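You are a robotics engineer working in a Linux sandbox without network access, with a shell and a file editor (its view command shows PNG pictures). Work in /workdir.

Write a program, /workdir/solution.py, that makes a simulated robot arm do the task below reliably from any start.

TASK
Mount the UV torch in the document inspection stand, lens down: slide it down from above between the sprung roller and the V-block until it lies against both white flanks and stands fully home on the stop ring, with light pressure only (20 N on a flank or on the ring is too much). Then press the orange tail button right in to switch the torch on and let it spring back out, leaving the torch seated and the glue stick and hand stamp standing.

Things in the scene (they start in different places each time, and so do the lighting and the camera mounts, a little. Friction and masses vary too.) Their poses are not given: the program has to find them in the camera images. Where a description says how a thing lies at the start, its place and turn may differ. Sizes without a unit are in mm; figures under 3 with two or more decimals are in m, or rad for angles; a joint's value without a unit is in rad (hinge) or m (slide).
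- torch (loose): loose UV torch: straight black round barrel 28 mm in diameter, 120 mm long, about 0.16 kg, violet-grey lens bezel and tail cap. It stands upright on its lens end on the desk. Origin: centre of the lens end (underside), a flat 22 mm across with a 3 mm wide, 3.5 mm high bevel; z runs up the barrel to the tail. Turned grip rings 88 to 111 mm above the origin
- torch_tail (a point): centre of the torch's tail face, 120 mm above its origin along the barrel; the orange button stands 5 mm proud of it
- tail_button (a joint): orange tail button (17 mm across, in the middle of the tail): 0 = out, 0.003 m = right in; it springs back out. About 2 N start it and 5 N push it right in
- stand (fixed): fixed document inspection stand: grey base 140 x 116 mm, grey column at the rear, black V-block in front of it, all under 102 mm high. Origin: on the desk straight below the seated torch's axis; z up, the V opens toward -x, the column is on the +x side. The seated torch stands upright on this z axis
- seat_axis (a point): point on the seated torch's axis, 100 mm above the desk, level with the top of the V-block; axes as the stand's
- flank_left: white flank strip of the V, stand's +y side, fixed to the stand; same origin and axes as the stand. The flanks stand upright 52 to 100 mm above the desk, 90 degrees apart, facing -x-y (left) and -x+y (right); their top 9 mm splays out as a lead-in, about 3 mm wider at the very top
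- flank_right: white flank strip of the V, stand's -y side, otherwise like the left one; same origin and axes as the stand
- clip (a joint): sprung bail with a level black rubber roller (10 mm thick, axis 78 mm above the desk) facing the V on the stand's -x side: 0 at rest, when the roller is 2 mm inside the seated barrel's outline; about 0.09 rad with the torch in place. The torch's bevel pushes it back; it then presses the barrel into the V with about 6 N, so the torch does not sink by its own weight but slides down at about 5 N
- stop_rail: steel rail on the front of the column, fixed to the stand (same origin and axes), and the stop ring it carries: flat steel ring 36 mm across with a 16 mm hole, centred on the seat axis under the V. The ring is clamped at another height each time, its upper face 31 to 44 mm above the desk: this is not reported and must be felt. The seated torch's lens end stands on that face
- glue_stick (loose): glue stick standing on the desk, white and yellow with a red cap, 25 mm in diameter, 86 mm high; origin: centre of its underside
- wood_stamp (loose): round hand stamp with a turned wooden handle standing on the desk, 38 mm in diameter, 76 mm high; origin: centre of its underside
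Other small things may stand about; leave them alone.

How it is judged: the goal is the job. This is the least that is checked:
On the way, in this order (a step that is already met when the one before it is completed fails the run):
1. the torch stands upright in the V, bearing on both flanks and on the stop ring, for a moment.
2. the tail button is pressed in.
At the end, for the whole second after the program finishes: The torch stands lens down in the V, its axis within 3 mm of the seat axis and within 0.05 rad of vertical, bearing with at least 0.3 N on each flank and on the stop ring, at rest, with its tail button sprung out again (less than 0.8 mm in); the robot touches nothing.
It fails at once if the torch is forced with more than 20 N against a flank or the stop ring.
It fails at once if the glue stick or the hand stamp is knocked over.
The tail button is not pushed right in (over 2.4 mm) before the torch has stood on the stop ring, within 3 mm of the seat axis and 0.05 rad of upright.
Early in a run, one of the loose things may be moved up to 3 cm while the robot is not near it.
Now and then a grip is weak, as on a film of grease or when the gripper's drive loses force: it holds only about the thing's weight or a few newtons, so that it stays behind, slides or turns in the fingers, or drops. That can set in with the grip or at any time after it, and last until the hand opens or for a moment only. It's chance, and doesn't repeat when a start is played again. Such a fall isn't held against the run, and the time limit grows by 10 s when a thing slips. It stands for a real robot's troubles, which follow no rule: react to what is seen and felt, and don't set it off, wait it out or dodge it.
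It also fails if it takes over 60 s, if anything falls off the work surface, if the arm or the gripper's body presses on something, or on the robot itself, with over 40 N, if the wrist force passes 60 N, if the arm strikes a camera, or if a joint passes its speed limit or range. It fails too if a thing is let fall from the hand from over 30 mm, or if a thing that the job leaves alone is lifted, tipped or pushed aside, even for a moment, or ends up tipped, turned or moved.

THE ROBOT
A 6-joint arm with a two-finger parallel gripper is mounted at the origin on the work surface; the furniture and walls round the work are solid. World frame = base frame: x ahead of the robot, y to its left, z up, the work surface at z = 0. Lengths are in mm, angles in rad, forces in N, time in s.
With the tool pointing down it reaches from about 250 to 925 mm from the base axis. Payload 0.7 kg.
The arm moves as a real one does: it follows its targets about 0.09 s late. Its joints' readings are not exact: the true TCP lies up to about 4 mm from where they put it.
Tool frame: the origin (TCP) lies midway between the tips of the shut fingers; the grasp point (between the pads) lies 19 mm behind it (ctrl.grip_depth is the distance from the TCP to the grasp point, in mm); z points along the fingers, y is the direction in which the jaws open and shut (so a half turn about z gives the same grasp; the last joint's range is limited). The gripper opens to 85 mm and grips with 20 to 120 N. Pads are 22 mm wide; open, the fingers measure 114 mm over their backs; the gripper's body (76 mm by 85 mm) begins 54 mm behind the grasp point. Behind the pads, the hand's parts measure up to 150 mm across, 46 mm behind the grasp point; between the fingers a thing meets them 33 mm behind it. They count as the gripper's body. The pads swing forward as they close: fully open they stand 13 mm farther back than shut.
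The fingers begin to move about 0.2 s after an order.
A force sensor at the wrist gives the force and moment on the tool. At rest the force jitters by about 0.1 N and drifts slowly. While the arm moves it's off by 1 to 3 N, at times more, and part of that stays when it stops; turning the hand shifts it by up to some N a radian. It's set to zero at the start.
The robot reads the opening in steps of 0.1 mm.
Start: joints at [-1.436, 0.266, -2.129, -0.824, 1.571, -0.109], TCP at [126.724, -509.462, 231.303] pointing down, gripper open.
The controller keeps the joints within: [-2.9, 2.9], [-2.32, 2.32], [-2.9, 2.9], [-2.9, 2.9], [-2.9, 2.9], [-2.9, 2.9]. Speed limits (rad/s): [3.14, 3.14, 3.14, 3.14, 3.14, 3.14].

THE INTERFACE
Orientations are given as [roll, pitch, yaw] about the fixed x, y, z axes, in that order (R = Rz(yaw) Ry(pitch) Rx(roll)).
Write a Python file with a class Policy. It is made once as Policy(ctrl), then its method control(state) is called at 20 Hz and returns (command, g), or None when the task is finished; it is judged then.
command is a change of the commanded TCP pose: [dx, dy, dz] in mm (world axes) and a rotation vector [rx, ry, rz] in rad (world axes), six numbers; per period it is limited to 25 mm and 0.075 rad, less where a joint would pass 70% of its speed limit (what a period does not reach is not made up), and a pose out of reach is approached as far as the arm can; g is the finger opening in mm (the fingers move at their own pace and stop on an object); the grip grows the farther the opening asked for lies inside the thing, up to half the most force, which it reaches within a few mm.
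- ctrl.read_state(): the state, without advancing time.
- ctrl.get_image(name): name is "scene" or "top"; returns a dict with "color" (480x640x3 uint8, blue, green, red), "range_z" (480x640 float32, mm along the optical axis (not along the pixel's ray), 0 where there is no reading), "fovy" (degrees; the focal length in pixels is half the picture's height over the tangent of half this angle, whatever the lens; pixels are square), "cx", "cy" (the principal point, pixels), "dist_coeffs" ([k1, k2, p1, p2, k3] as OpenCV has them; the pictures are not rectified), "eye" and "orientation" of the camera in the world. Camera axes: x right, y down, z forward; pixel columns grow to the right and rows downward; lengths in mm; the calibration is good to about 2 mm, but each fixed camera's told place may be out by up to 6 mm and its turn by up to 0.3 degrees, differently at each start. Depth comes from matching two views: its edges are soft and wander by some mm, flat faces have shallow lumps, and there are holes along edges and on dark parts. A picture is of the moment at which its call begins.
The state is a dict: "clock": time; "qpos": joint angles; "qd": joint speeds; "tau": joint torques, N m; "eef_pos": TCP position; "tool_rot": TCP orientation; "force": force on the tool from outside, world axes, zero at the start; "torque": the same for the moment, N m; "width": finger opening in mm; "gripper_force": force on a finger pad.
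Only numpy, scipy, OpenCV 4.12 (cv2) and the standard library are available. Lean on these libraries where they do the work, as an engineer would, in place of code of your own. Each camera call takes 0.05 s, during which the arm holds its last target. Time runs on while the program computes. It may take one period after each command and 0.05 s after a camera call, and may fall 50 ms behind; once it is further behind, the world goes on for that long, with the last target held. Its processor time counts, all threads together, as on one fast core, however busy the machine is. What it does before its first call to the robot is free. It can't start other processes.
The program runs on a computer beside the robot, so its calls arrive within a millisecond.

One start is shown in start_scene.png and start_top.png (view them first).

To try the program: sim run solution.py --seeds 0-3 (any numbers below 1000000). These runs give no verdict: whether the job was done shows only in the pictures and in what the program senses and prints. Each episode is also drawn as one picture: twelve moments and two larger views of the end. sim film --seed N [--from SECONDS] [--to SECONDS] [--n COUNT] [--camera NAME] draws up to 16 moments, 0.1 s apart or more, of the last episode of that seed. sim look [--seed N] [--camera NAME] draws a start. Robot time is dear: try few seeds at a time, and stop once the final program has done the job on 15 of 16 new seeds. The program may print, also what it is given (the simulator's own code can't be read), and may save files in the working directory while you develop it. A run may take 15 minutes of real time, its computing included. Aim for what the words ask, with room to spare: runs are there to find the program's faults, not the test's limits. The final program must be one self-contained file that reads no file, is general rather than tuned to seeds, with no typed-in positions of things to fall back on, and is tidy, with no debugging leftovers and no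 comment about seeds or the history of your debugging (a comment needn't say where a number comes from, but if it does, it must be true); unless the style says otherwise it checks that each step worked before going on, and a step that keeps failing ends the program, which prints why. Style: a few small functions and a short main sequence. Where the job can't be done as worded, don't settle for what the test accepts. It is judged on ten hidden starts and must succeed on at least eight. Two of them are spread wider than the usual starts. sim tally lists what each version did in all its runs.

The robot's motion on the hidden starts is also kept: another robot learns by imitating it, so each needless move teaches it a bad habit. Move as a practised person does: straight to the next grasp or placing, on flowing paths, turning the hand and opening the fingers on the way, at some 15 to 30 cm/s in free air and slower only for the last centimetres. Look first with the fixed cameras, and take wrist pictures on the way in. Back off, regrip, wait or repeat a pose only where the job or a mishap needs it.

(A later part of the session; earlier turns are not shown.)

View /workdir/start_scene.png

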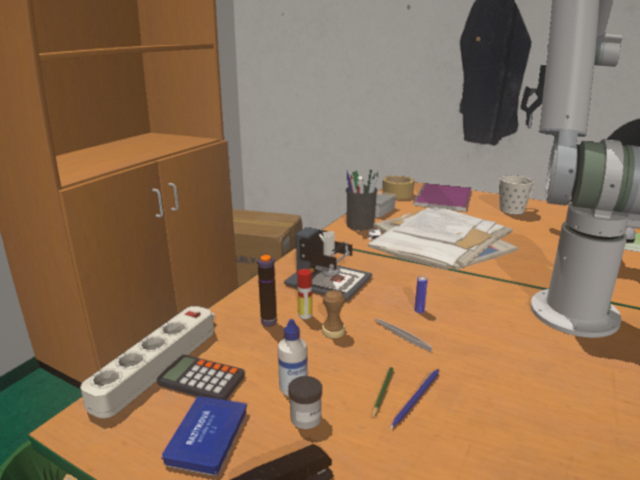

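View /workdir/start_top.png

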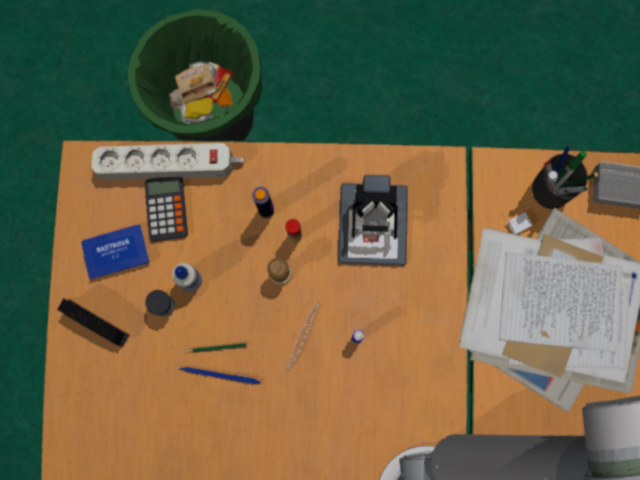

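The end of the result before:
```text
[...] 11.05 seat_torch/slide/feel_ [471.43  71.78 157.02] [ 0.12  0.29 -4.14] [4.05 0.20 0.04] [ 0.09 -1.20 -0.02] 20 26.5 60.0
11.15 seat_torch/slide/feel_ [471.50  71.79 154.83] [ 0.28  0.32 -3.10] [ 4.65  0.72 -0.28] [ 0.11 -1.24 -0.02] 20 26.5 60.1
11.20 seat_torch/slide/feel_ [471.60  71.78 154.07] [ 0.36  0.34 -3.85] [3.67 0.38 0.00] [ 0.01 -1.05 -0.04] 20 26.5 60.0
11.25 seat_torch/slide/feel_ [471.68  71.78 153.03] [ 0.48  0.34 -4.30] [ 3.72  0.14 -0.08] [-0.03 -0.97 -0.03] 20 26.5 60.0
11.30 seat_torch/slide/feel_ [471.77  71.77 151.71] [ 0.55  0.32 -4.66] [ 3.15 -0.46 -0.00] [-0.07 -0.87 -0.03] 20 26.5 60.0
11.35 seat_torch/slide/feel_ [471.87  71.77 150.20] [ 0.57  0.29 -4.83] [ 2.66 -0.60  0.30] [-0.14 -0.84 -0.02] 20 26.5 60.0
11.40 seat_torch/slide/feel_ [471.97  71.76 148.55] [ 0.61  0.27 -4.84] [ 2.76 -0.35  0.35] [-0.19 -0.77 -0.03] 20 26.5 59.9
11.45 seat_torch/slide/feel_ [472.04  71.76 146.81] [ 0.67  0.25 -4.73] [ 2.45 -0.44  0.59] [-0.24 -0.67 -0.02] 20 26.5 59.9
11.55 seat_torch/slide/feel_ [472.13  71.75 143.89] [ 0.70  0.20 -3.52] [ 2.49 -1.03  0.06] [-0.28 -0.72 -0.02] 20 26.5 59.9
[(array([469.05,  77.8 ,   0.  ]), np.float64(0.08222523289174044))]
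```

```bash
cd /workdir && cat -n solution.py && sim tally | tail -30
```

```text
     1	"""Mount the UV torch in the inspection stand and switch it on (mm, rad, N, s).
     2	
     3	The top camera finds the torch and the stand, and is tied to the arm by the round cap on
     4	the wrist. The side camera watches the orange button between the fingers for slips.
     5	The way into the V, the stop ring and the button are felt with the wrist sensor.
     6	"""
     7	from collections import deque
     8	
     9	import cv2
    10	import numpy as np
    11	from scipy import interpolate, ndimage
    12	from scipy.spatial.transform import Rotation
    13	
    14	DT = 0.05
    15	UP = np.array([0.0, 0.0, 1.0])
    16	
    17	BUTTON_TOP = 125            # above the lens end
    18	GRIP_HEIGHT = 90            # TCP above the lens end: pads on the grip rings, palm clear of the button
    19	OPEN, LOOSE, GRIP = 54, 44, 20      # finger openings
    20	FIRM = 45                   # a sound grip presses the pads with about 60
    21	TOUCH, PRESS = 1.3, 7       # forces that tell the button is touched, and right in
    22	CARRY_HEIGHT = 140          # lens end above the desk
    23	GIVE = 0.05                 # sideways step per newton felt
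    24	V_TOP, ROLLER_HEIGHT = 100, 78
    25	RING_LOW, RING_HIGH = 31, 44
    26	CAP_BEHIND_TCP, CAP_OUTBOARD, CAP_RADIUS = 254, 2.0, 22.2       # the white cap on top of the wrist
    27	
    28	# Edges of the stand seen from above, in its own frame: from, to, height, and the picture
    29	# layer that is higher on the left of the edge.
    30	STAND_EDGES = [
    31	    ((-63.5, -50), (-63.5, 50), 5, "warmth"),       # base against the desk
    32	    ((-55, 57), (68, 57), 10, "warmth"),
    33	    ((68, -57), (-55, -57), 10, "warmth"),
    34	    ((-54.5, 38), (-54.5, -38), 10, "light"),       # card on the base
    35	    ((-35, 42), (-52, 42), 10, "light"),
    36	    ((-52, -42), (-35, -42), 10, "light"),
    37	    ((66.2, 18), (66.2, -18), 100, "warmth"),       # top of the column
    38	    ((38.4, 18), (38.4, -18), 100, "light"),
    39	    ((21.6, 9.1), (10.6, 20.1), 100, "light"),      # tops of the flanks
    40	    ((10.6, -20.1), (21.6, -9.1), 100, "light"),
    41	]
    42	
    43	
    44	class Failure(Exception):
    45	    """A step that cannot be done."""
    46	
    47	
    48	def heading(yaw):
    49	    return np.array([np.cos(yaw), np.sin(yaw), 0.0])
    50	
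    51	
    52	def bearing(point):
    53	    return np.arctan2(point[1], point[0])
    54	
    55	
    56	def rising(point, height):
    57	    """A point above, and a little outward, since the arm swings toward its base as it starts to rise."""
    58	    return point + height * UP + 0.37 * min(height, 15) * heading(bearing(point))
    59	
    60	
    61	def pointing_down(yaw):
    62	    return Rotation.from_euler("xyz", [np.pi, 0, yaw])
    63	
    64	
    65	def at_height(point, z):
    66	    return np.array([point[0], point[1], z])
    67	
    68	
    69	def flat_distance(a, b):
    70	    return np.linalg.norm((a - b)[..., :2], axis=-1)
    71	
    72	
    73	def grid(*axes):
    74	    return np.stack(np.meshgrid(*axes, indexing="ij"), -1)
    75	
    76	
    77	# ---------------------------------------------------------------- seeing
    78	
    79	class View:
    80	    """One rectified picture; shift corrects the camera's told place."""
    81	
    82	    def __init__(self, image, shift):
    83	        rows, cols = image["range_z"].shape
    84	        f = rows / 2 / np.tan(np.radians(image["fovy"]) / 2)
    85	        K = np.array([[f, 0, image["cx"]], [0, f, image["cy"]], [0, 0, 1]])
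    86	        maps = cv2.initUndistortRectifyMap(K, np.asarray(image["dist_coeffs"]), None, K,
    87	                                           (cols, rows), cv2.CV_32FC1)
    88	        self.depth = cv2.remap(image["range_z"], *maps, cv2.INTER_NEAREST)
    89	        b, g, r = cv2.split(cv2.remap(image["color"], *maps, cv2.INTER_LINEAR).astype(np.float32))
    90	        self.warmth = (r - b) / (r + b + 20)        # button 0.8, desk 0.4, grey and violet 0
    91	        self.orange = self.warmth * ((g > 0.3 * r) & (g < 0.85 * r))
    92	        self.redness = (r - g) / (r + g + 20)
    93	        self.violet = (b - g) / (b + g + 20)
    94	        self.light = np.log((b + g + r) / 3 + 10) / 2
    95	        self.white = np.minimum(np.minimum(b, g), r)
    96	        self.eye = image["eye"] + shift
    97	        self.P = K @ Rotation.from_euler("xyz", image["orientation"]).as_matrix().T
    98	
    99	    def sample(self, layer, points):
   100	        """A layer's values at a two-dimensional array of world points."""
   101	        p = (points - self.eye) @ self.P.T
   102	        return cv2.remap(layer, (p[..., :2] / p[..., 2:]).astype(np.float32), None, cv2.INTER_LINEAR)
   103	
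   104	    def cloud(self):
   105	        """World points of every other depth pixel, with the desk brought to z = 0."""
   106	        v, u = 2 * np.array(np.nonzero(self.depth[::2, ::2]))
   107	        rays = np.c_[u, v, np.ones(len(u))] @ np.linalg.inv(self.P).T
   108	        points = self.eye + rays * self.depth[v, u, None]
   109	        return points - UP * np.median(points[abs(points[:, 2]) < 20, 2])
   110	
   111	
   112	def desk_grid(cell, z):
   113	    """Points over the desk ahead of the robot."""
   114	    return grid(np.arange(150, 750, cell), np.arange(-300, 560, cell), [z])[:, :, 0]
   115	
   116	
   117	def best_on_grid(score, guess, units, rounds):
   118	    """Coarse-to-fine search; each round is (step, number of steps to either side)."""
   119	    for step, n in rounds:
   120	        steps = step * np.arange(-n, n + 1)
   121	        trials = guess + grid(*[steps * unit for unit in units]).reshape(-1, len(units))
   122	        scores = score(trials)
   123	        guess = trials[scores.argmax()]
   124	    return guess, scores.max()
   125	
   126	
   127	def match_turned(layers, places, model, radius, turns):
   128	    """Best place, yaw and mean square error of model(x, y) in maps sampled at places."""
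   129	    cell = places[0, 1, 1] - places[0, 0, 1]
   130	    n = int(radius / cell)
   131	    patch = cell * grid(np.arange(-n, n + 1), np.arange(-n, n + 1), [0])[:, :, 0]
   132	    found = []
   133	    for yaw in np.linspace(-np.pi, np.pi, turns, endpoint=False):
   134	        template = np.dstack(model(patch @ heading(yaw), patch @ heading(yaw + np.pi / 2)))
   135	        errors = cv2.matchTemplate(np.float32(np.dstack(layers)), np.float32(template), cv2.TM_SQDIFF)
   136	        error, _, (j, i), _ = cv2.minMaxLoc(errors)
   137	        found.append((places[i + n, j + n], yaw, error / patch[..., 0].size))
   138	    return min(found, key=lambda match: match[2])
   139	
   140	
   141	def find_stand(top):
   142	    """The stand's origin and yaw: roughly from its greyness and height, then from its edges."""
   143	    def model(x, y):
   144	        base = (abs(x - 6) < 70) & (abs(y) < 58)
   145	        bail = (x > -29) & (x < 11) & (abs(y) < 36)
   146	        block = (x >= 11) & (x < 66) & (abs(y) < 30)
   147	        return base, (10 * base + 50 * bail + 90 * block) / 50
   148	
   149	    def edge_contrast(poses):
   150	        c, s = np.cos(poses[:, 2:]), np.sin(poses[:, 2:])
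   151	        total = 0
   152	        for a, b, z, layer in STAND_EDGES:
   153	            left = np.array([a[1] - b[1], b[0] - a[0]]) / np.linalg.norm(np.subtract(a, b))
   154	            sides = []
   155	            for side in (1.2, -1.2):
   156	                x, y = (np.linspace(a, b, 12) + side * left).T
   157	                xs, ys = poses[:, :1] + c * x - s * y, poses[:, 1:2] + s * x + c * y
   158	                sides.append(top.sample(getattr(top, layer), np.dstack([xs, ys, np.full_like(xs, z)])))
   159	            total += np.clip((sides[0] - sides[1]) / 0.3, -1, 1).mean(1)
   160	        return total / len(STAND_EDGES)
   161	
   162	    cell, cloud = 4, top.cloud()
   163	    places = desk_grid(cell, 10)
   164	    ij = np.round((cloud - places[0, 0])[:, :2] / cell).astype(int)
   165	    inside = np.all((ij >= 0) & (ij < places.shape[:2]), axis=1)
   166	    heights = np.zeros(places.shape[:2], np.float32)
   167	    np.maximum.at(heights, tuple(ij[inside].T), np.minimum(cloud[inside, 2], 150))
   168	    grey = np.clip((0.3 - top.sample(top.warmth, places)) / 0.2, 0, 1)
   169	    place, yaw, _ = match_turned([grey, cv2.dilate(heights, np.ones((2, 2))) / 50], places, model, 92, 36)
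   170	    pose, contrast = best_on_grid(edge_contrast, np.r_[place[:2], yaw], (1, 1, 1 / 65),
   171	                                  [(2, 5), (0.7, 2), (0.25, 2)])
   172	    if contrast < 0.3:
   173	        raise Failure("the stand is not to be seen")
   174	    return at_height(pose, 0), pose[2]
   175	
   176	
   177	def find_button(top):
   178	    """The standing torch's orange button in its violet rim, seen from above, or None."""
   179	    places = desk_grid(1.5, BUTTON_TOP - 1)
   180	    reach = np.linalg.norm(1.5 * grid(np.arange(-8, 9), np.arange(-8, 9)), axis=-1)
   181	    orange = top.sample(top.orange, places)
   182	    rim = cv2.dilate(top.sample(top.warmth, places), np.uint8(abs(reach - 11.5) < 0.7))
   183	    _, contrast, _, (j, i) = cv2.minMaxLoc((cv2.blur(orange, (5, 5)) - np.maximum(rim, 0))[8:-8, 8:-8])
   184	    cloud = top.cloud()
   185	    near = cloud[flat_distance(cloud, places[i + 8, j + 8]) < 16]
   186	    if contrast < 0.35 or np.count_nonzero(abs(near[:, 2] - BUTTON_TOP) < 25) < 3:
   187	        return None
   188	    window = np.s_[i:i + 17, j:j + 17]
   189	    weight = np.clip(orange[window] - 0.6 * orange[i + 6:i + 11, j + 6:j + 11].mean(), 0, 0.2) * (reach < 11)
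   190	    return np.average(places[window], axis=(0, 1), weights=weight) + UP
   191	
   192	
   193	def sight_button(side, near, across, along):
   194	    """The button seen from the side, in the upright plane through near that faces the camera."""
   195	    right = np.cross(near - side.eye, UP)
   196	    right /= np.linalg.norm(right)
   197	    places = near + grid(np.arange(-across, across + 1), np.arange(-along, along + 1)) @ [right, UP]
   198	    orange = ndimage.uniform_filter(side.sample(side.orange + side.redness * (side.orange > 0), places), (5, 3))
   199	    cap = ndimage.uniform_filter(side.sample(side.violet, places - 10 * UP), (9, 3))
   200	    score = orange * (cap > 0.02)
   201	    peak = np.unravel_index(score.argmax(), score.shape)
   202	    if score[peak] < 0.7:
   203	        return None
   204	    blobs, _ = ndimage.label(orange > 0.8 * orange[peak])
   205	    return places[blobs == blobs[peak]].mean(0) + 1.5 * UP
   206	
   207	
   208	def find_wrist_offset(top, state):
   209	    """How far the wrist's cap appears from where the joints put it, or None."""
   210	    cap = state["eef_pos"] + Rotation.from_euler("xyz", state["tool_rot"]).apply(-CAP_BEHIND_TCP * UP)
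   211	    cap += CAP_OUTBOARD * heading(bearing(cap))
   212	    spokes = np.array([heading(a) for a in np.linspace(0, 2 * np.pi, 48, endpoint=False)])
   213	
   214	    def rim_contrast(offsets):
   215	        centres = cap + np.pad(offsets, ((0, 0), (0, 1)))[:, None]
   216	        inner, outer = (top.sample(top.white, centres + (CAP_RADIUS + d) * spokes) for d in (-1, 1))
   217	        return np.clip(inner - outer, -80, 80).mean(1)
   218	
   219	    offset, contrast = best_on_grid(rim_contrast, np.zeros(2), (1, 1), [(1, 16), (0.2, 5)])
   220	    return at_height(offset, 0) if contrast > 15 else None
   221	
   222	
   223	def clear_yaw(top, torch, wanted):
   224	    """The hand's yaw nearest to wanted at which the open fingers are clear of tall neighbours."""
   225	    cloud = top.cloud()
   226	    reach = flat_distance(cloud, torch)
   227	    tall = cloud[(abs(cloud[:, 2] - 110) < 35) & (reach > 28) & (reach < 90)]
   228	
   229	    def cost(yaw):
   230	        fingers = torch + np.outer([-1, 1], heading(yaw + np.pi / 2)) * (OPEN / 2 + 8)
   231	        room = flat_distance(tall[:, None], fingers).min(initial=24)
   232	        return abs(yaw - wanted) - 0.3 * room
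   233	
   234	    return min(wanted + np.arange(-0.6, 2.5, 0.15), key=cost)
   235	
   236	
   237	# ---------------------------------------------------------------- moving
   238	
   239	class Robot:
   240	    """The commanded pose, the latest state and the cameras' corrections."""
   241	
   242	    def __init__(self, ctrl):
   243	        self.ctrl = ctrl
   244	        self.state = ctrl.read_state()
   245	        self.pos = np.array(self.state["eef_pos"], float)
   246	        self.rot = Rotation.from_euler("xyz", self.state["tool_rot"])
   247	        self.velocity = np.zeros(3)
   248	        self.opening = OPEN
   249	        self.hang = GRIP_HEIGHT         # how far the held torch's lens end is below the TCP
   250	        self.recent = deque([self.state], maxlen=5)
   251	        self.shift = {"top": np.zeros(3), "scene": np.zeros(3)}
   252	
   253	    def look(self, camera):
   254	        self.state = self.ctrl.read_state()
   255	        return View(self.ctrl.get_image(camera), self.shift[camera])
   256	
   257	    def mean_force(self):
   258	        return np.mean([state["force"] for state in self.recent], axis=0)
   259	
   260	    def holding(self):
   261	        return self.state["width"] > GRIP + 2 or self.state["gripper_force"] > 2
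   262	
   263	    def step(self, move=np.zeros(3), turn=np.zeros(3)):
   264	        self.pos = self.pos + move
   265	        self.rot = Rotation.from_rotvec(turn) * self.rot
   266	        self.velocity = move / DT
   267	        self.state = yield np.r_[move, turn], self.opening
   268	        self.recent.append(self.state)
   269	
   270	    def glide(self, points, rot=None, speed=280, end_speed=0, until=lambda: False):
   271	        """Flow from the present motion along a spline guided by points, turning on the way."""
   272	        v = np.linalg.norm(self.velocity)
   273	        lead = [self.pos + 0.12 * self.velocity] if v > 50 else []
   274	        guide = np.array([self.pos, *lead, *points])
   275	        k = min(3, len(guide) - 1)
   276	        knots = np.r_[[0] * k, np.linspace(0, 1, len(guide) - k + 1), [1] * k]
   277	        path = interpolate.BSpline(knots, guide, k)(np.linspace(0, 1, 300))
   278	        arc = np.r_[0, np.cumsum(np.linalg.norm(np.diff(path, axis=0), axis=1))]
   279	        done = 0
   280	        while done < arc[-1] and not until():
   281	            left = arc[-1] - done
   282	            v = min(v + 700 * DT, speed, np.sqrt(end_speed ** 2 + 800 * left))
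   283	            stride = min(v * DT, left)
   284	            turn = ((rot if rot is not None else self.rot) * self.rot.inv()).as_rotvec()
   285	            turn *= stride / max(left - 0.25 * min(arc[-1], 240), stride)
   286	            slower = min(1, 0.06 / max(np.linalg.norm(turn), 1e-9))
   287	            done += stride * slower + 1e-9
   288	            target = np.array([np.interp(done, arc, axis) for axis in path.T])
   289	            yield from self.step(target - self.pos, turn * slower)
   290	
   291	    def fingers(self, opening):
   292	        """Open or shut the fingers and wait until they arrive or stop on something."""
   293	        self.opening = opening
   294	        for n in range(24):
   295	            yield from self.step()
   296	            width = self.state["width"]
   297	            stopped = n > 6 and abs(width - self.recent[-2]["width"]) < 0.2
   298	            if stopped or abs(width - opening) < 0.5:
   299	                return
   300	
   301	    def feel_down(self, zero, force, speed):
   302	        """One step down, giving way sideways. True once it is held up by about force."""
   303	        felt = self.state["force"] - zero
   304	        ease = np.clip(1.6 - np.linalg.norm(felt[:2]) / 5, 0.3, 1)
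   305	        down = np.clip(3 * (force + 1 - felt[2]), -20, ease * speed)
   306	        yield from self.step(at_height(GIVE * felt, -down * DT))
   307	        sunk = self.recent[0]["eef_pos"][2] - self.state["eef_pos"][2]
   308	        return (self.mean_force() - zero)[2] > force - 1 and sunk < 0.3
   309	
   310	
   311	# ---------------------------------------------------------------- the job
   312	
   313	def survey(robot):
   314	    """Find the torch and the stand, and line the side camera up with the top one."""
   315	    top, side = robot.look("top"), robot.look("scene")
   316	    button = find_button(top)
   317	    sighted = None if button is None else sight_button(side, button, 25, 20)
   318	    if sighted is None:
   319	        raise Failure("no upright torch is to be seen")
   320	    robot.shift["scene"] = button - sighted
   321	    seat, yaw = find_stand(top)
   322	    return button, seat, heading(yaw), bearing(seat - side.eye)
   323	
   324	
   325	def approach(robot, button, hand_yaw):
   326	    """Swing toward the torch, look again before the hand hides it, and tie the cameras to the arm."""
   327	    middle = (robot.pos + button) / 2
   328	    middle *= max(1, 460 / np.linalg.norm(middle[:2]))
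   329	    yield from robot.glide([at_height(middle, 235), at_height(button, 235), button + 40 * UP],
   330	                           pointing_down(hand_yaw), until=lambda: flat_distance(robot.pos, button) < 80)
   331	    top = robot.look("top")
   332	    offset = find_wrist_offset(top, robot.state)
   333	    if offset is None:
   334	        raise Failure("the wrist is not to be seen")
   335	    for camera in robot.shift:
   336	        robot.shift[camera] = robot.shift[camera] - offset
   337	    top.eye -= offset
   338	    seen = find_button(top)
   339	    button = button - offset if seen is None else seen
   340	    return button, pointing_down(clear_yaw(top, button, hand_yaw))
   341	
   342	
   343	def grasp(robot, button, hand):
   344	    """Take the upright torch by its grip rings, checking its place just before the fingers pass its top."""
   345	    if flat_distance(robot.pos, button) > 20:
   346	        yield from robot.glide([button + d * UP for d in (72, 45, 18)], hand, speed=240, end_speed=60)
   347	    side = robot.look("scene")
   348	    sighted = sight_button(side, button, 36, 20)
   349	    if sighted is not None and np.linalg.norm(sighted - button) > 3:
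   350	        ray = sighted + 0.8 * UP - side.eye     # in the hand's shadow the button looks a little lower
   351	        button = side.eye + ray * (button[2] - side.eye[2]) / ray[2]
   352	        yield from robot.glide([at_height(button, robot.pos[2])], speed=150, end_speed=30)
   353	    yield from robot.glide([button + (GRIP_HEIGHT - BUTTON_TOP) * UP], speed=130)
   354	    yield from robot.fingers(GRIP)
   355	    robot.hang = robot.state["eef_pos"][2] - button[2] + BUTTON_TOP
   356	    return robot.state["width"] > 25        # less means a grip with the pads' edges, or none
   357	
   358	
   359	def lift(robot):
   360	    """Lift the torch off the desk. False, with the torch put back, if the grip is felt to fail."""
   361	    def weak():
   362	        return robot.state["gripper_force"] < FIRM
   363	
   364	    start, zero = robot.pos, robot.recent[0]["force"]
   365	    yield from robot.glide([rising(start, d) for d in (8, 15, 25, 40)], speed=110, end_speed=110, until=weak)
   366	    if not weak():
   367	        return True
   368	    yield from robot.step()
   369	    yield from robot.glide([start], speed=35,
   370	                           until=lambda: not robot.holding() or (robot.state["force"] - zero)[2] > 4)
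   371	    return False
   372	
   373	
   374	def find_again(robot, seat, hand_yaw):
   375	    """After a failed grip: find the torch anew. Returns its button and the hand's turn."""
   376	    yield from robot.fingers(OPEN)
   377	    below = at_height(robot.state["eef_pos"], BUTTON_TOP)
   378	    if robot.pos[2] < 140 and sight_button(robot.look("scene"), below, 8, 5) is not None:
   379	        return below, robot.rot
   380	    for _ in range(3):
   381	        above = at_height(robot.pos, 240)
   382	        aside = Rotation.from_rotvec(-150 / np.linalg.norm(above[:2]) * UP).apply(above)
   383	        yield from robot.glide([above, aside], pointing_down(hand_yaw))
   384	        top = robot.look("top")
   385	        button = find_button(top)
   386	        if button is not None:
   387	            return button, pointing_down(clear_yaw(top, button, hand_yaw))
   388	        in_stand = sight_button(robot.look("scene"), seat + 185 * UP, 25, 35)
   389	        if in_stand is not None:
   390	            return in_stand, robot.rot
   391	    raise Failure("the torch has fallen over or is out of sight")
   392	
   393	
   394	def see_hang(robot):
   395	    """How far the lens end is below the TCP, from the button between the fingers, or None."""
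   396	    side = robot.look("scene")
   397	    tcp = robot.state["eef_pos"]
   398	    button = sight_button(side, tcp + 32 * UP, 10, 28)
   399	    return None if button is None else tcp[2] - button[2] + BUTTON_TOP
   400	
   401	
   402	def carry(robot, entry, hand_yaw):
   403	    """Carry the torch to just above the V. False if it is lost on the way."""
   404	    start, z = robot.pos, CARRY_HEIGHT + GRIP_HEIGHT
   405	    way = [start + 45 * UP, *np.linspace(at_height(start, z), at_height(entry, z), 4), at_height(entry, z - 30)]
   406	    yield from robot.glide(way, pointing_down(hand_yaw), speed=250,
   407	                           until=lambda: not robot.holding() or flat_distance(robot.pos, entry) < 12)
   408	    if robot.holding():
   409	        robot.hang = max(robot.hang, see_hang(robot) or 0)
   410	        yield from robot.glide([at_height(entry, V_TOP + robot.hang + d) for d in (20, 5)], end_speed=20,
   411	                               until=lambda: not robot.holding())
   412	        for _ in range(3):          # a steady descent, during which the force sensor settles
   413	            yield from robot.step(-20 * DT * UP)
   414	    return robot.holding()
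   415	
   416	
   417	def slide(robot, zero, drag):
   418	    """Slide the torch down until it is held up, noting its drag. False if the grip slips."""
   419	    hangs, next_look = [], V_TOP - 6
   420	    # The arm starts from rest with a jerk, so a start close to the ring has to be slower.
   421	    creep = 7 if robot.pos[2] - robot.hang > RING_HIGH + 6 else 3
   422	    while robot.holding():
   423	        lens = robot.pos[2] - robot.hang
   424	        if lens < max(next_look, RING_LOW - 9):
   425	            next_look, seen = lens - 9, see_hang(robot)
   426	            if seen is not None:
   427	                hangs.append(seen)
   428	                robot.hang = max(robot.hang, seen)
   429	                if seen < max(hangs) - 3:
   430	                    return False
   431	            if lens < RING_LOW - 9:
   432	                raise Failure("the torch did not meet the stop ring")
   433	        if RING_HIGH + 4 < lens < ROLLER_HEIGHT - 14:
   434	            drag.append((robot.state["force"] - zero)[2])
   435	        if lens > RING_HIGH + 2:
   436	            force, speed = 12, 22 if lens > ROLLER_HEIGHT - 6 else 35
   437	        else:
   438	            force, speed = max(7, np.median(drag or [4]) + 4), creep
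   439	        if (yield from robot.feel_down(zero, force, speed)):
   440	            return True
   441	    return False
   442	
   443	
   444	def regrip(robot):
   445	    """Take a new grip on the torch in the V, higher up if it has slid far into the hand."""
   446	    yield from robot.fingers(35)
   447	    slid = GRIP_HEIGHT - (see_hang(robot) or robot.hang - 15)
   448	    if slid > 13:
   449	        robot.opening = LOOSE
   450	        yield from robot.glide([rising(robot.pos, slid + 14)], speed=100)
   451	        yield from robot.glide([rising(robot.pos, -14)], speed=60)
   452	    yield from robot.fingers(GRIP)
   453	    robot.hang = see_hang(robot) or GRIP_HEIGHT
   454	
   455	
   456	def seat_torch(robot, inward):
   457	    """Bring the torch home on the stop ring. False if it is lost from the fingers."""
   458	    zero, drag = robot.mean_force(), []
   459	    for _ in range(6):
   460	        firm = yield from slide(robot, zero, drag)
   461	        lens = robot.state["eef_pos"][2] - robot.hang
   462	        if not robot.holding():
   463	            return False
   464	        if not firm:
   465	            print("the torch slides in the fingers: gripping it anew")
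   466	            yield from regrip(robot)
   467	        elif lens > RING_HIGH + 4:
   468	            print("the torch is caught on the way in: shifting it")
   469	            above = robot.pos + 12 * UP
   470	            yield from robot.glide([above, above + (-5 if lens > V_TOP - 16 else 3) * inward], speed=60)
   471	        else:
   472	            return True
   473	    raise Failure("the torch will not go home in the stand")
   474	
   475	
   476	def let_go(robot):
   477	    """Release the torch and bring the shut fingertips over its button. Returns the button's place."""
   478	    yield from robot.fingers(LOOSE)
   479	    hang = min(robot.hang, see_hang(robot) or robot.hang)
   480	    button = robot.state["eef_pos"] + (BUTTON_TOP - hang) * UP
   481	    yield from robot.glide([button + 24 * UP], speed=150, until=lambda: robot.pos[2] > button[2] - 12)
   482	    robot.opening = 0
   483	    yield from robot.glide([button + 24 * UP], speed=150)
   484	    return button
   485	
   486	
   487	def switch_on(robot, button):
   488	    """Press the button until it bottoms out, then rise clear and check the result."""
   489	    yield from robot.glide([button + 8 * UP], speed=60, end_speed=14)
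   490	    zero = robot.mean_force()
   491	    free_z, felt = robot.state["eef_pos"][2], 0
   492	    while felt < PRESS:
   493	        if robot.pos[2] < button[2] - 14:
   494	            raise Failure("the fingertips did not meet the button")
   495	        if felt < TOUCH:
   496	            free_z = robot.state["eef_pos"][2]
   497	        yield from robot.step(-(14 if felt < TOUCH else 5) * DT * UP)
   498	        felt = (robot.state["force"] - zero)[2]
   499	    stroke = free_z - robot.state["eef_pos"][2]
   500	    yield from robot.glide([rising(robot.pos, d) for d in (8, 15, 25, 45)], speed=150)
   501	    if stroke < 2.4:
   502	        raise Failure(f"the button went in by only {stroke:.1f} mm")
   503	    if sight_button(robot.look("scene"), button, 10, 12) is None:
   504	        raise Failure("the torch is not standing in the stand")
   505	    print("the torch is seated and switched on")
   506	
   507	
   508	def job(robot):
   509	    button, seat, inward, hand_yaw = survey(robot)
   510	    button, hand = yield from approach(robot, button, hand_yaw)
   511	    seat = seat + robot.shift["top"]
   512	    entry = seat - 1.5 * inward         # err toward the roller, which yields
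   513	    for _ in range(4):
   514	        held = yield from grasp(robot, button, hand)
   515	        if held and flat_distance(button, seat) > 30:
   516	            held = (yield from lift(robot)) and (yield from carry(robot, entry, hand_yaw))
   517	        if held and (yield from seat_torch(robot, inward)):
   518	            break
   519	        print("the grip has failed: taking the torch anew")
   520	        button, hand = yield from find_again(robot, seat, hand_yaw)
   521	    else:
   522	        raise Failure("the torch keeps getting lost")
   523	    button = yield from let_go(robot)
   524	    yield from switch_on(robot, button)
   525	
   526	
   527	class Policy:
   528	    def __init__(self, ctrl):
   529	        self.robot = Robot(ctrl)
   530	        self.job = job(self.robot)
   531	        self.started = False
   532	
   533	    def control(self, state):
   534	        try:
   535	            command = self.job.send(state if self.started else None)
   536	        except StopIteration:
   537	            return None
   538	        except Failure as reason:
   539	            print("giving up:", reason)
   540	            return None
   541	        self.started = True
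   542	        return command
versions 1-13: 27 runs
version 14, i2.py: 1 runs, on seeds 6; peak wrist force 13 N, highest fall 0 mm, largest shift of a thing to be left alone 0 mm
version 15, i3.py: 1 runs, on seeds 4; peak wrist force 12 N, highest fall 0 mm, largest shift of a thing to be left alone 0 mm
version 16, i1.py: 1 runs, on seeds 11; peak wrist force 10 N, highest fall 0 mm, largest shift of a thing to be left alone 0 mm
version 17, i1.py: 1 runs, on seeds 9; peak wrist force 10 N, highest fall 0 mm, largest shift of a thing to be left alone 0 mm
version 18, i2.py: 1 runs, on seeds 0; peak wrist force 11 N, highest fall 0 mm, largest shift of a thing to be left alone 0 mm
version 19, i1.py: 1 runs, on seeds 9; peak wrist force 14 N, highest fall 0 mm, largest shift of a thing to be left alone 0 mm
version 20, solution.py: 8 runs, on seeds 100-107; peak wrist force 63 N, highest fall 0 mm, largest shift of a thing to be left alone 0 mm
version 21, dbg.py: 2 runs, on seeds 104,107; peak wrist force 2 N, highest fall 0 mm, largest shift of a thing to be left alone 0 mm
version 22, dbg.py: 1 runs, on seeds 104; peak wrist force 2 N, highest fall 0 mm, largest shift of a thing to be left alone 0 mm
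version 23, dbg.py: 2 runs, on seeds 104,107; peak wrist force 13 N, highest fall 0 mm, largest shift of a thing to be left alone 0 mm
version 24, solution.py as it stands: 8 runs, on seeds 200-207; peak wrist force 27 N, highest fall 0 mm, largest shift of a thing to be left alone 0 mm
version 25, dbg.py: 1 runs, on seeds 201; peak wrist force 16 N, highest fall 0 mm, largest shift of a thing to be left alone 0 mm
```

```bash
cd /workdir && sed -i 's/entry = seat - 1.5 \* inward/entry = seat - 0.5 * inward/; s/yield from robot.glide(\[start\], speed=35,/yield from robot.glide([start], speed=20,/' solution.py && grep -n "entry = seat\|glide(\[start\]" solution.py && sim run solution.py --seeds 300-307 2>&1 | sed 's/peaks.*: {/{/' | grep -v 'printed'
```

```text
369:    yield from robot.glide([start], speed=20,
512:    entry = seat - 0.5 * inward         # err toward the roller, which yields
seed 300: ran (14.87 s, 0.12 s of it while the program computed)
  {'wrist_N': 13.39, 'joint_speed': 0.22}
    the torch is seated and switched on
seed 301: ran (16.41 s, 0.11 s of it while the program computed)
  {'wrist_N': 19.73, 'joint_speed': 0.32}
    the grip has failed: taking the torch anew
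    the torch is seated and switched on
seed 302: ran (15.22 s, 0.12 s of it while the program computed)
  {'wrist_N': 12.57, 'joint_speed': 0.32}
    the torch is seated and switched on
seed 303: ran (14.77 s, 0.12 s of it while the program computed)
  {'wrist_N': 10.33, 'joint_speed': 0.27}
    the torch is seated and switched on
seed 304: ran (15.45 s, 0.1 s of it while the program computed)
  {'wrist_N': 11.3, 'joint_speed': 0.25}
    the torch is seated and switched on
seed 305: ran (20.62 s, 0.12 s of it while the program computed)
  {'wrist_N': 11.05, 'joint_speed': 0.23}
    the grip has failed: taking the torch anew
    the grip has failed: taking the torch anew
    the torch is seated and switched on
seed 306: ran (15.21 s, 0.11 s of it while the program computed)
  {'wrist_N': 12.62, 'joint_speed': 0.31}
    the torch is seated and switched on
seed 307: ran (16.42 s, 0.12 s of it while the program computed)
  {'wrist_N': 11.13, 'joint_speed': 0.24}
    the torch is seated and switched on
seed 300 drawn, picture: /workdir/pics/film_63_300.png
seed 301 drawn, picture: /workdir/pics/film_63_301.png
seed 302 drawn, picture: /workdir/pics/film_63_302.png
seed 303 drawn, picture: /workdir/pics/film_63_303.png
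seed 304 drawn, picture: /workdir/pics/film_63_304.png
seed 305 drawn, picture: /workdir/pics/film_63_305.png
seed 306 drawn, picture: /workdir/pics/film_63_306.png
seed 307 drawn, picture: /workdir/pics/film_63_307.png
8 run
```

View /workdir/pics/film_63_305.png

View /workdir/pics/film_63_301.png

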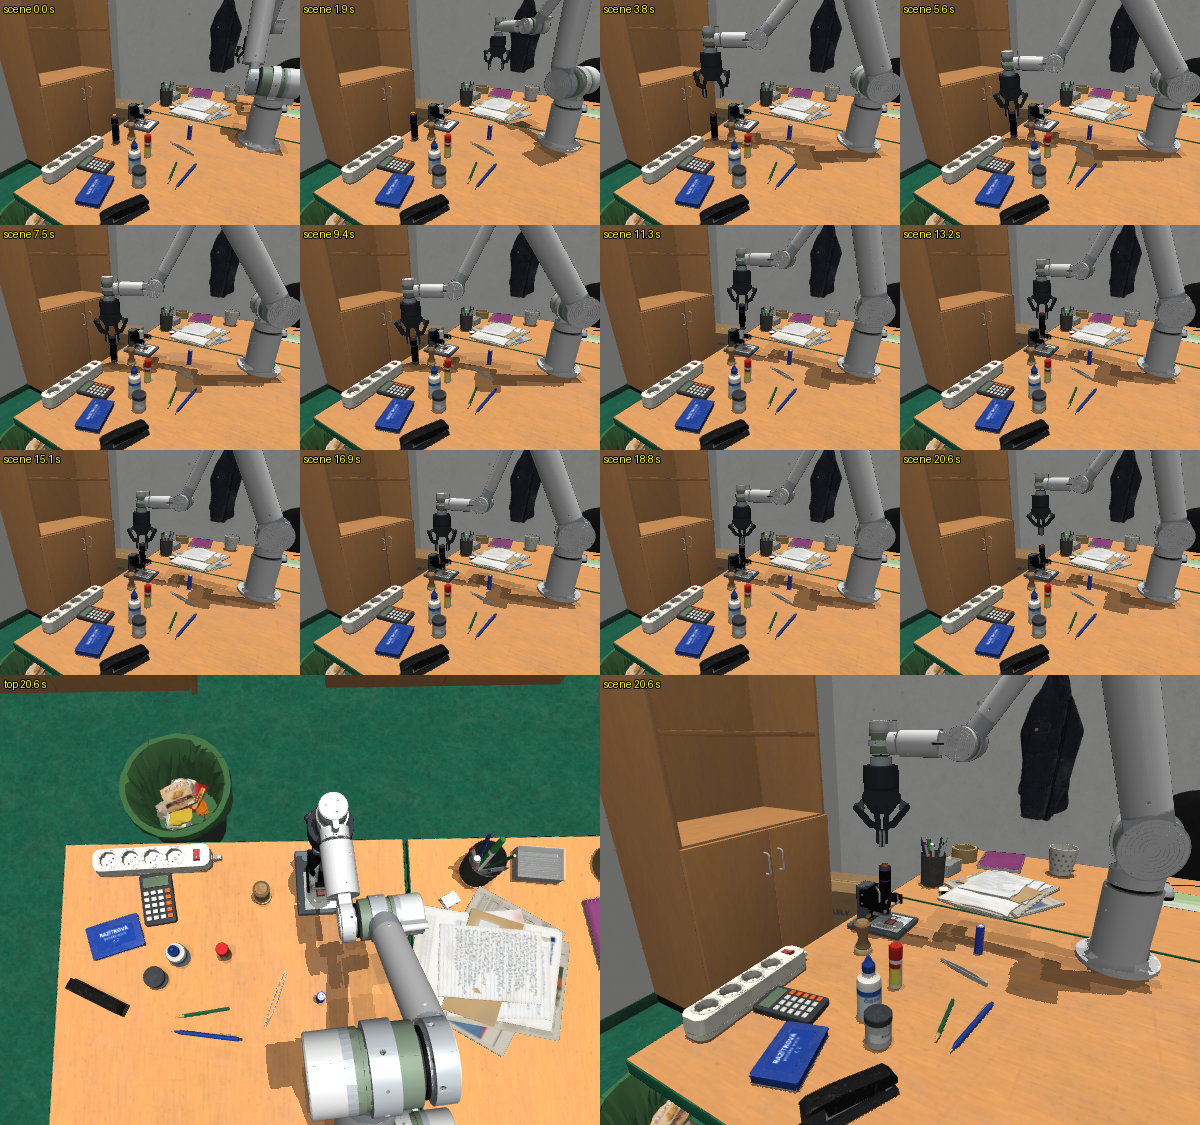

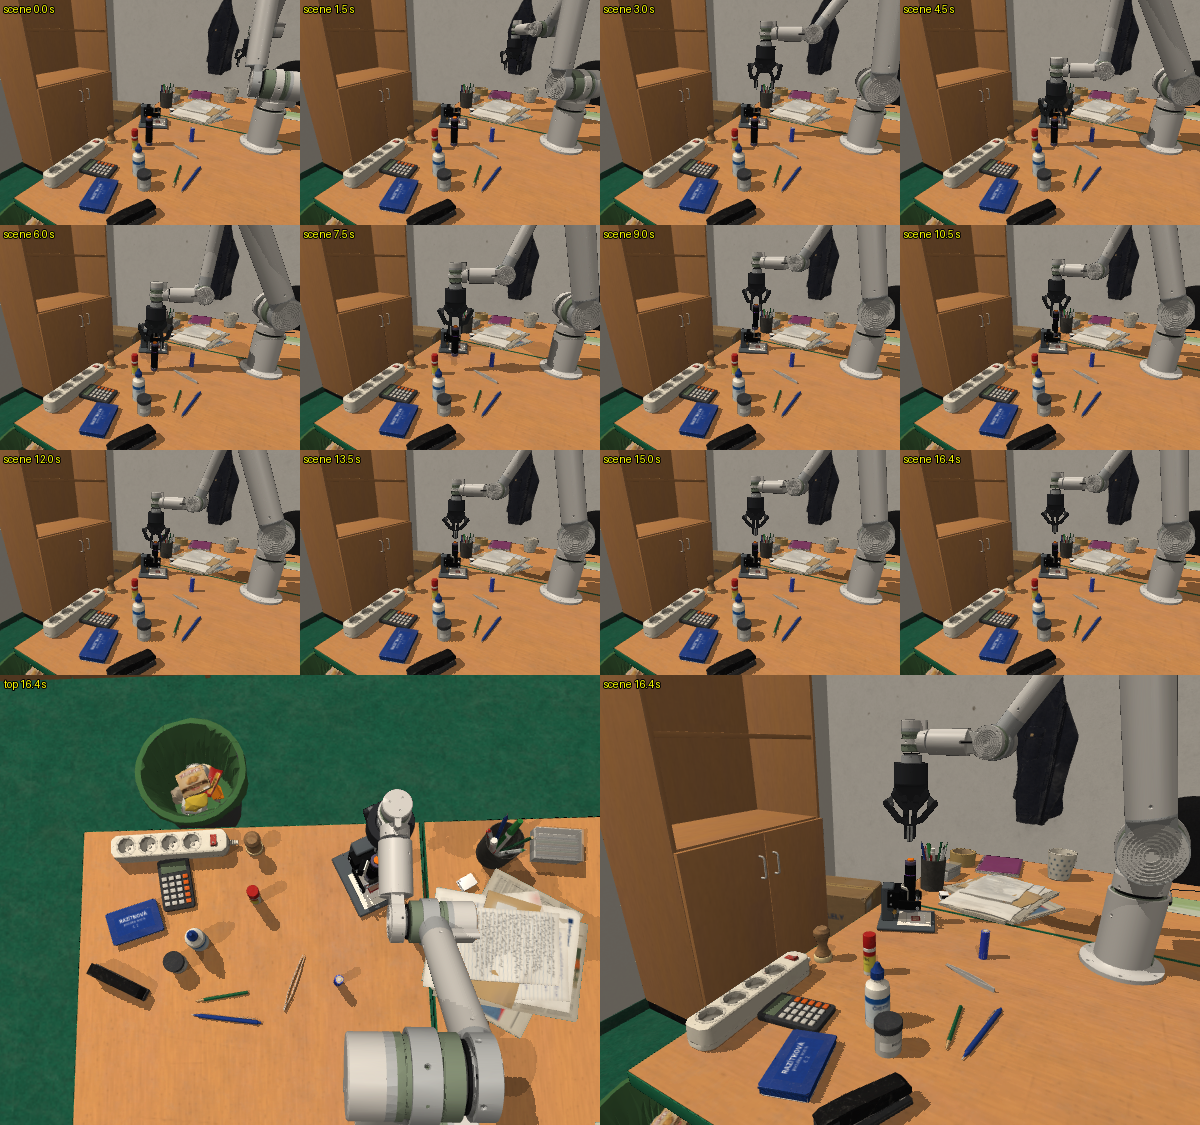

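```bash
cd /workdir && sim run solution.py --seeds 308-315 2>&1 | sed 's/peaks.*: {/{/' | grep -v 'printed'; cat solution.py dbg_tail.py > dbg.py; sim run dbg.py --seeds 305 2>&1 | sed 's/peaks.*: {/{/'
```

```text
seed 308: ran (16.22 s, 0.12 s of it while the program computed)
  {'wrist_N': 11.1, 'joint_speed': 0.34}
    the torch is seated and switched on
seed 309: ran (16.42 s, 0.12 s of it while the program computed)
  {'wrist_N': 13.34, 'joint_speed': 0.3}
    the torch is seated and switched on
seed 310: ran (16.27 s, 0.12 s of it while the program computed)
  {'wrist_N': 12.78, 'joint_speed': 0.31}
    the torch is seated and switched on
seed 311: ran (16.42 s, 0.12 s of it while the program computed)
  {'wrist_N': 11.46, 'joint_speed': 0.23}
    the torch is seated and switched on
seed 312: ran (15.95 s, 0.1 s of it while the program computed)
  {'wrist_N': 11.76, 'joint_speed': 0.24}
    the torch is seated and switched on
seed 313: ran (15.16 s, 0.11 s of it while the program computed)
  {'wrist_N': 11.9, 'joint_speed': 0.28}
    the torch is seated and switched on
seed 314: ran (16.8 s, 0.1 s of it while the program computed)
  {'wrist_N': 13.02, 'joint_speed': 0.29}
    the torch is caught on the way in: shifting it
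    the torch is seated and switched on
seed 315: ran (14.54 s, 0.09 s of it while the program computed)
  {'wrist_N': 11.96, 'joint_speed': 0.23}
    the torch is seated and switched on
seed 308 drawn, picture: /workdir/pics/film_71_308.png
seed 309 drawn, picture: /workdir/pics/film_71_309.png
seed 310 drawn, picture: /workdir/pics/film_71_310.png
seed 311 drawn, picture: /workdir/pics/film_71_311.png
seed 312 drawn, picture: /workdir/pics/film_71_312.png
seed 313 drawn, picture: /workdir/pics/film_71_313.png
seed 314 drawn, picture: /workdir/pics/film_71_314.png
seed 315 drawn, picture: /workdir/pics/film_71_315.png
8 run
seed 305: ran (16.3 s, 0.1 s of it while the program computed)
  {'wrist_N': 10.79, 'joint_speed': 0.23}
  printed:
    the torch is seated and switched on
    data/r_511_303.pkl btn [511.9 303.8 125. ] [533.4 278.9 125. ] off [array([-0.8,  6.6,  0. ])] yaw [-1.02]
    seat err 0.6 -0.5 z 122.7 | slide Flat 6.4 Fz 11.9 drag 2.5 | press Fz 9.0 lat 2.6 | grip min 59
    hang [93.5, 93.6, 93.6, 93.6, 93.5, 93.7, 93.7, 93.5, 93.3]
seed 305 drawn, picture: /workdir/pics/film_72_305.png
1 run
```

```bash
cd /workdir && python3 -c "
import cv2,numpy as np
t=[]
for s in range(300,316):
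    im=cv2.imread(f'pics/film_{63 if s<308 else 71}_{s}.png')
    c=cv2.resize(im[790:1030,760:1020],None,fx=1.5,fy=1.5,interpolation=cv2.INTER_CUBIC)
    cv2.putText(c,str(s),(5,20),0,0.7,(0,255,255),2); t.append(c)
cv2.imwrite('ends.png',np.vstack([np.hstack(t[i:i+4]) for i in range(0,16,4)]))
"; sim tally | tail -4; python3 -m pyflakes solution.py 2>&1 | head
```

View /workdir/ends.png

```text
version 24, solution.py: 8 runs, on seeds 200-207; peak wrist force 27 N, highest fall 0 mm, largest shift of a thing to be left alone 0 mm
version 25, dbg.py: 1 runs, on seeds 201; peak wrist force 16 N, highest fall 0 mm, largest shift of a thing to be left alone 0 mm
version 26, solution.py as it stands: 16 runs, on seeds 300-315; peak wrist force 20 N, highest fall 0 mm, largest shift of a thing to be left alone 0 mm
version 27, dbg.py: 1 runs, on seeds 305; peak wrist force 11 N, highest fall 0 mm, largest shift of a thing to be left alone 0 mm
```

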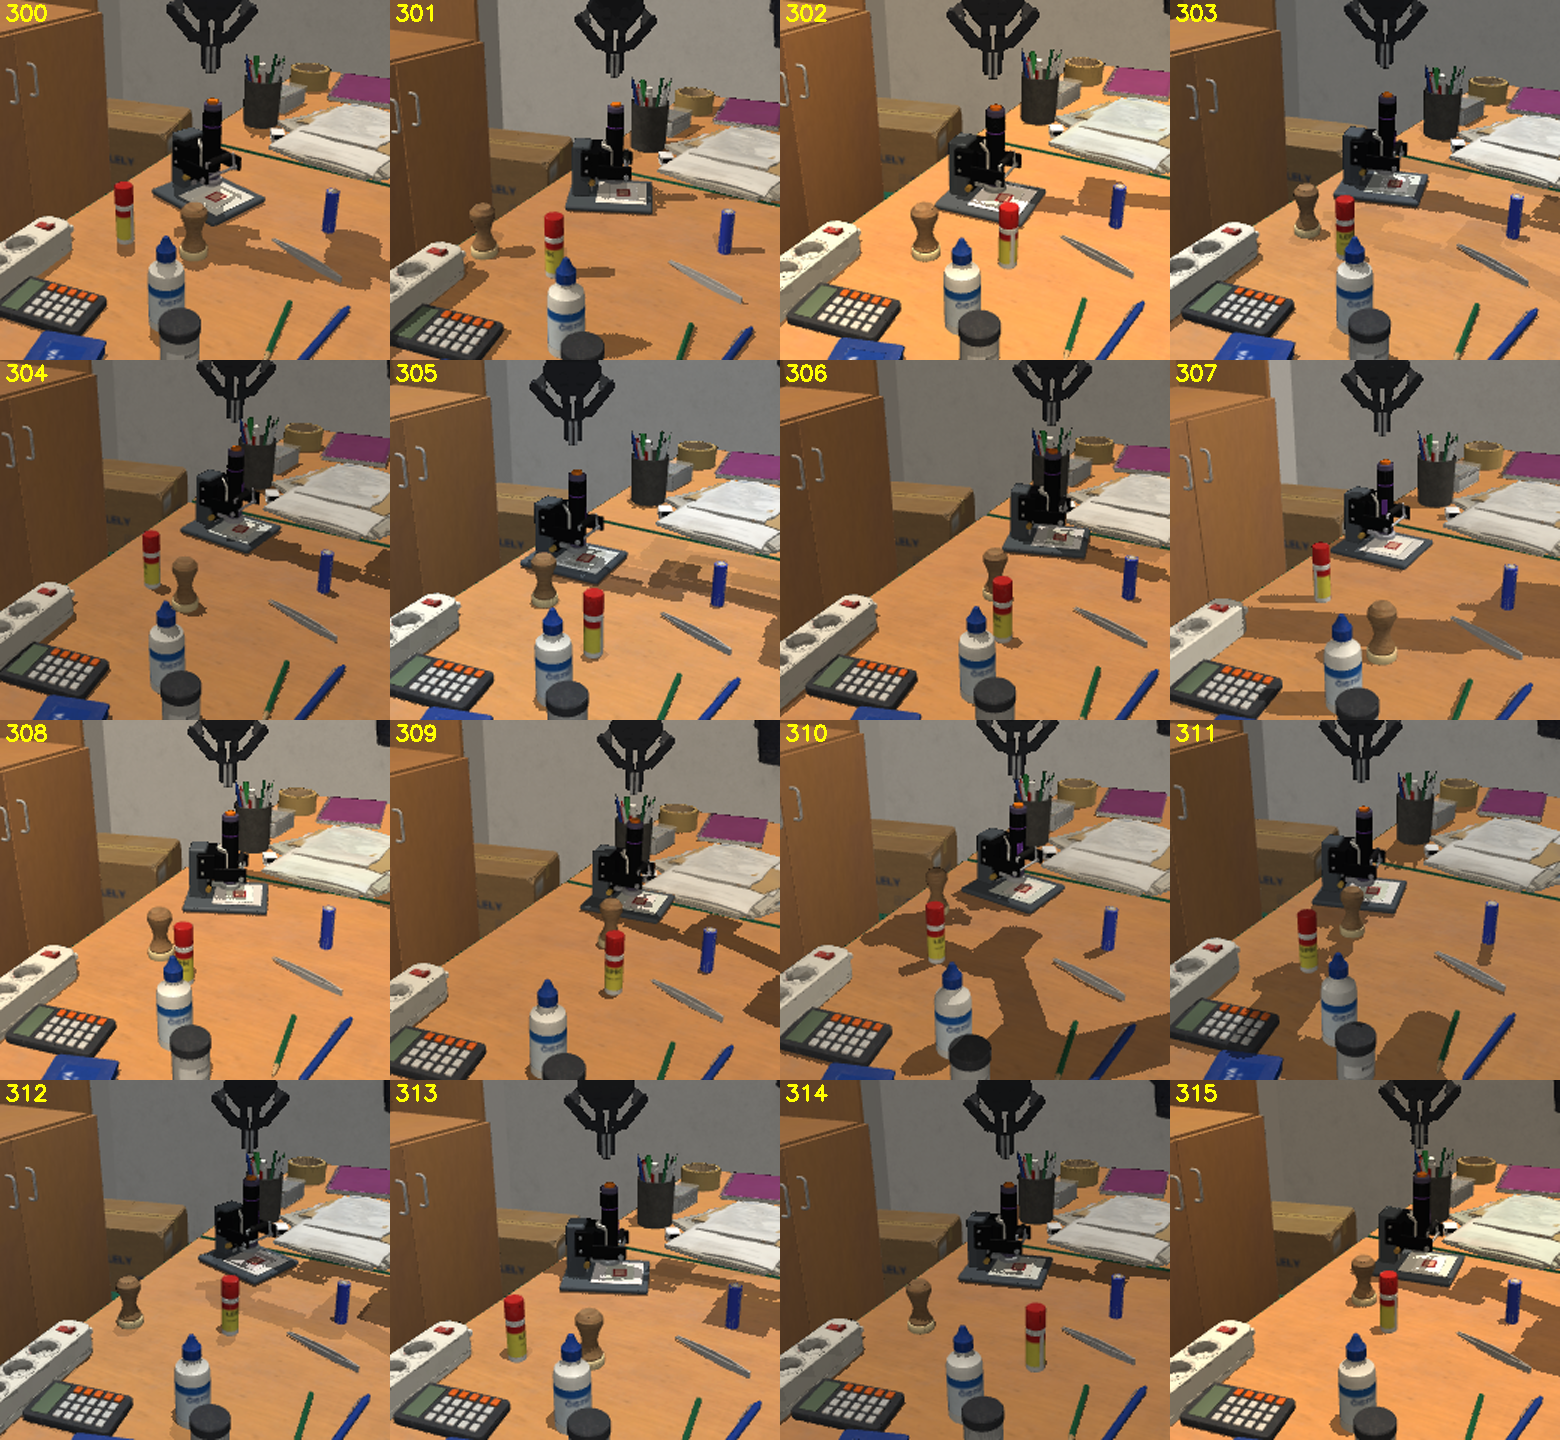

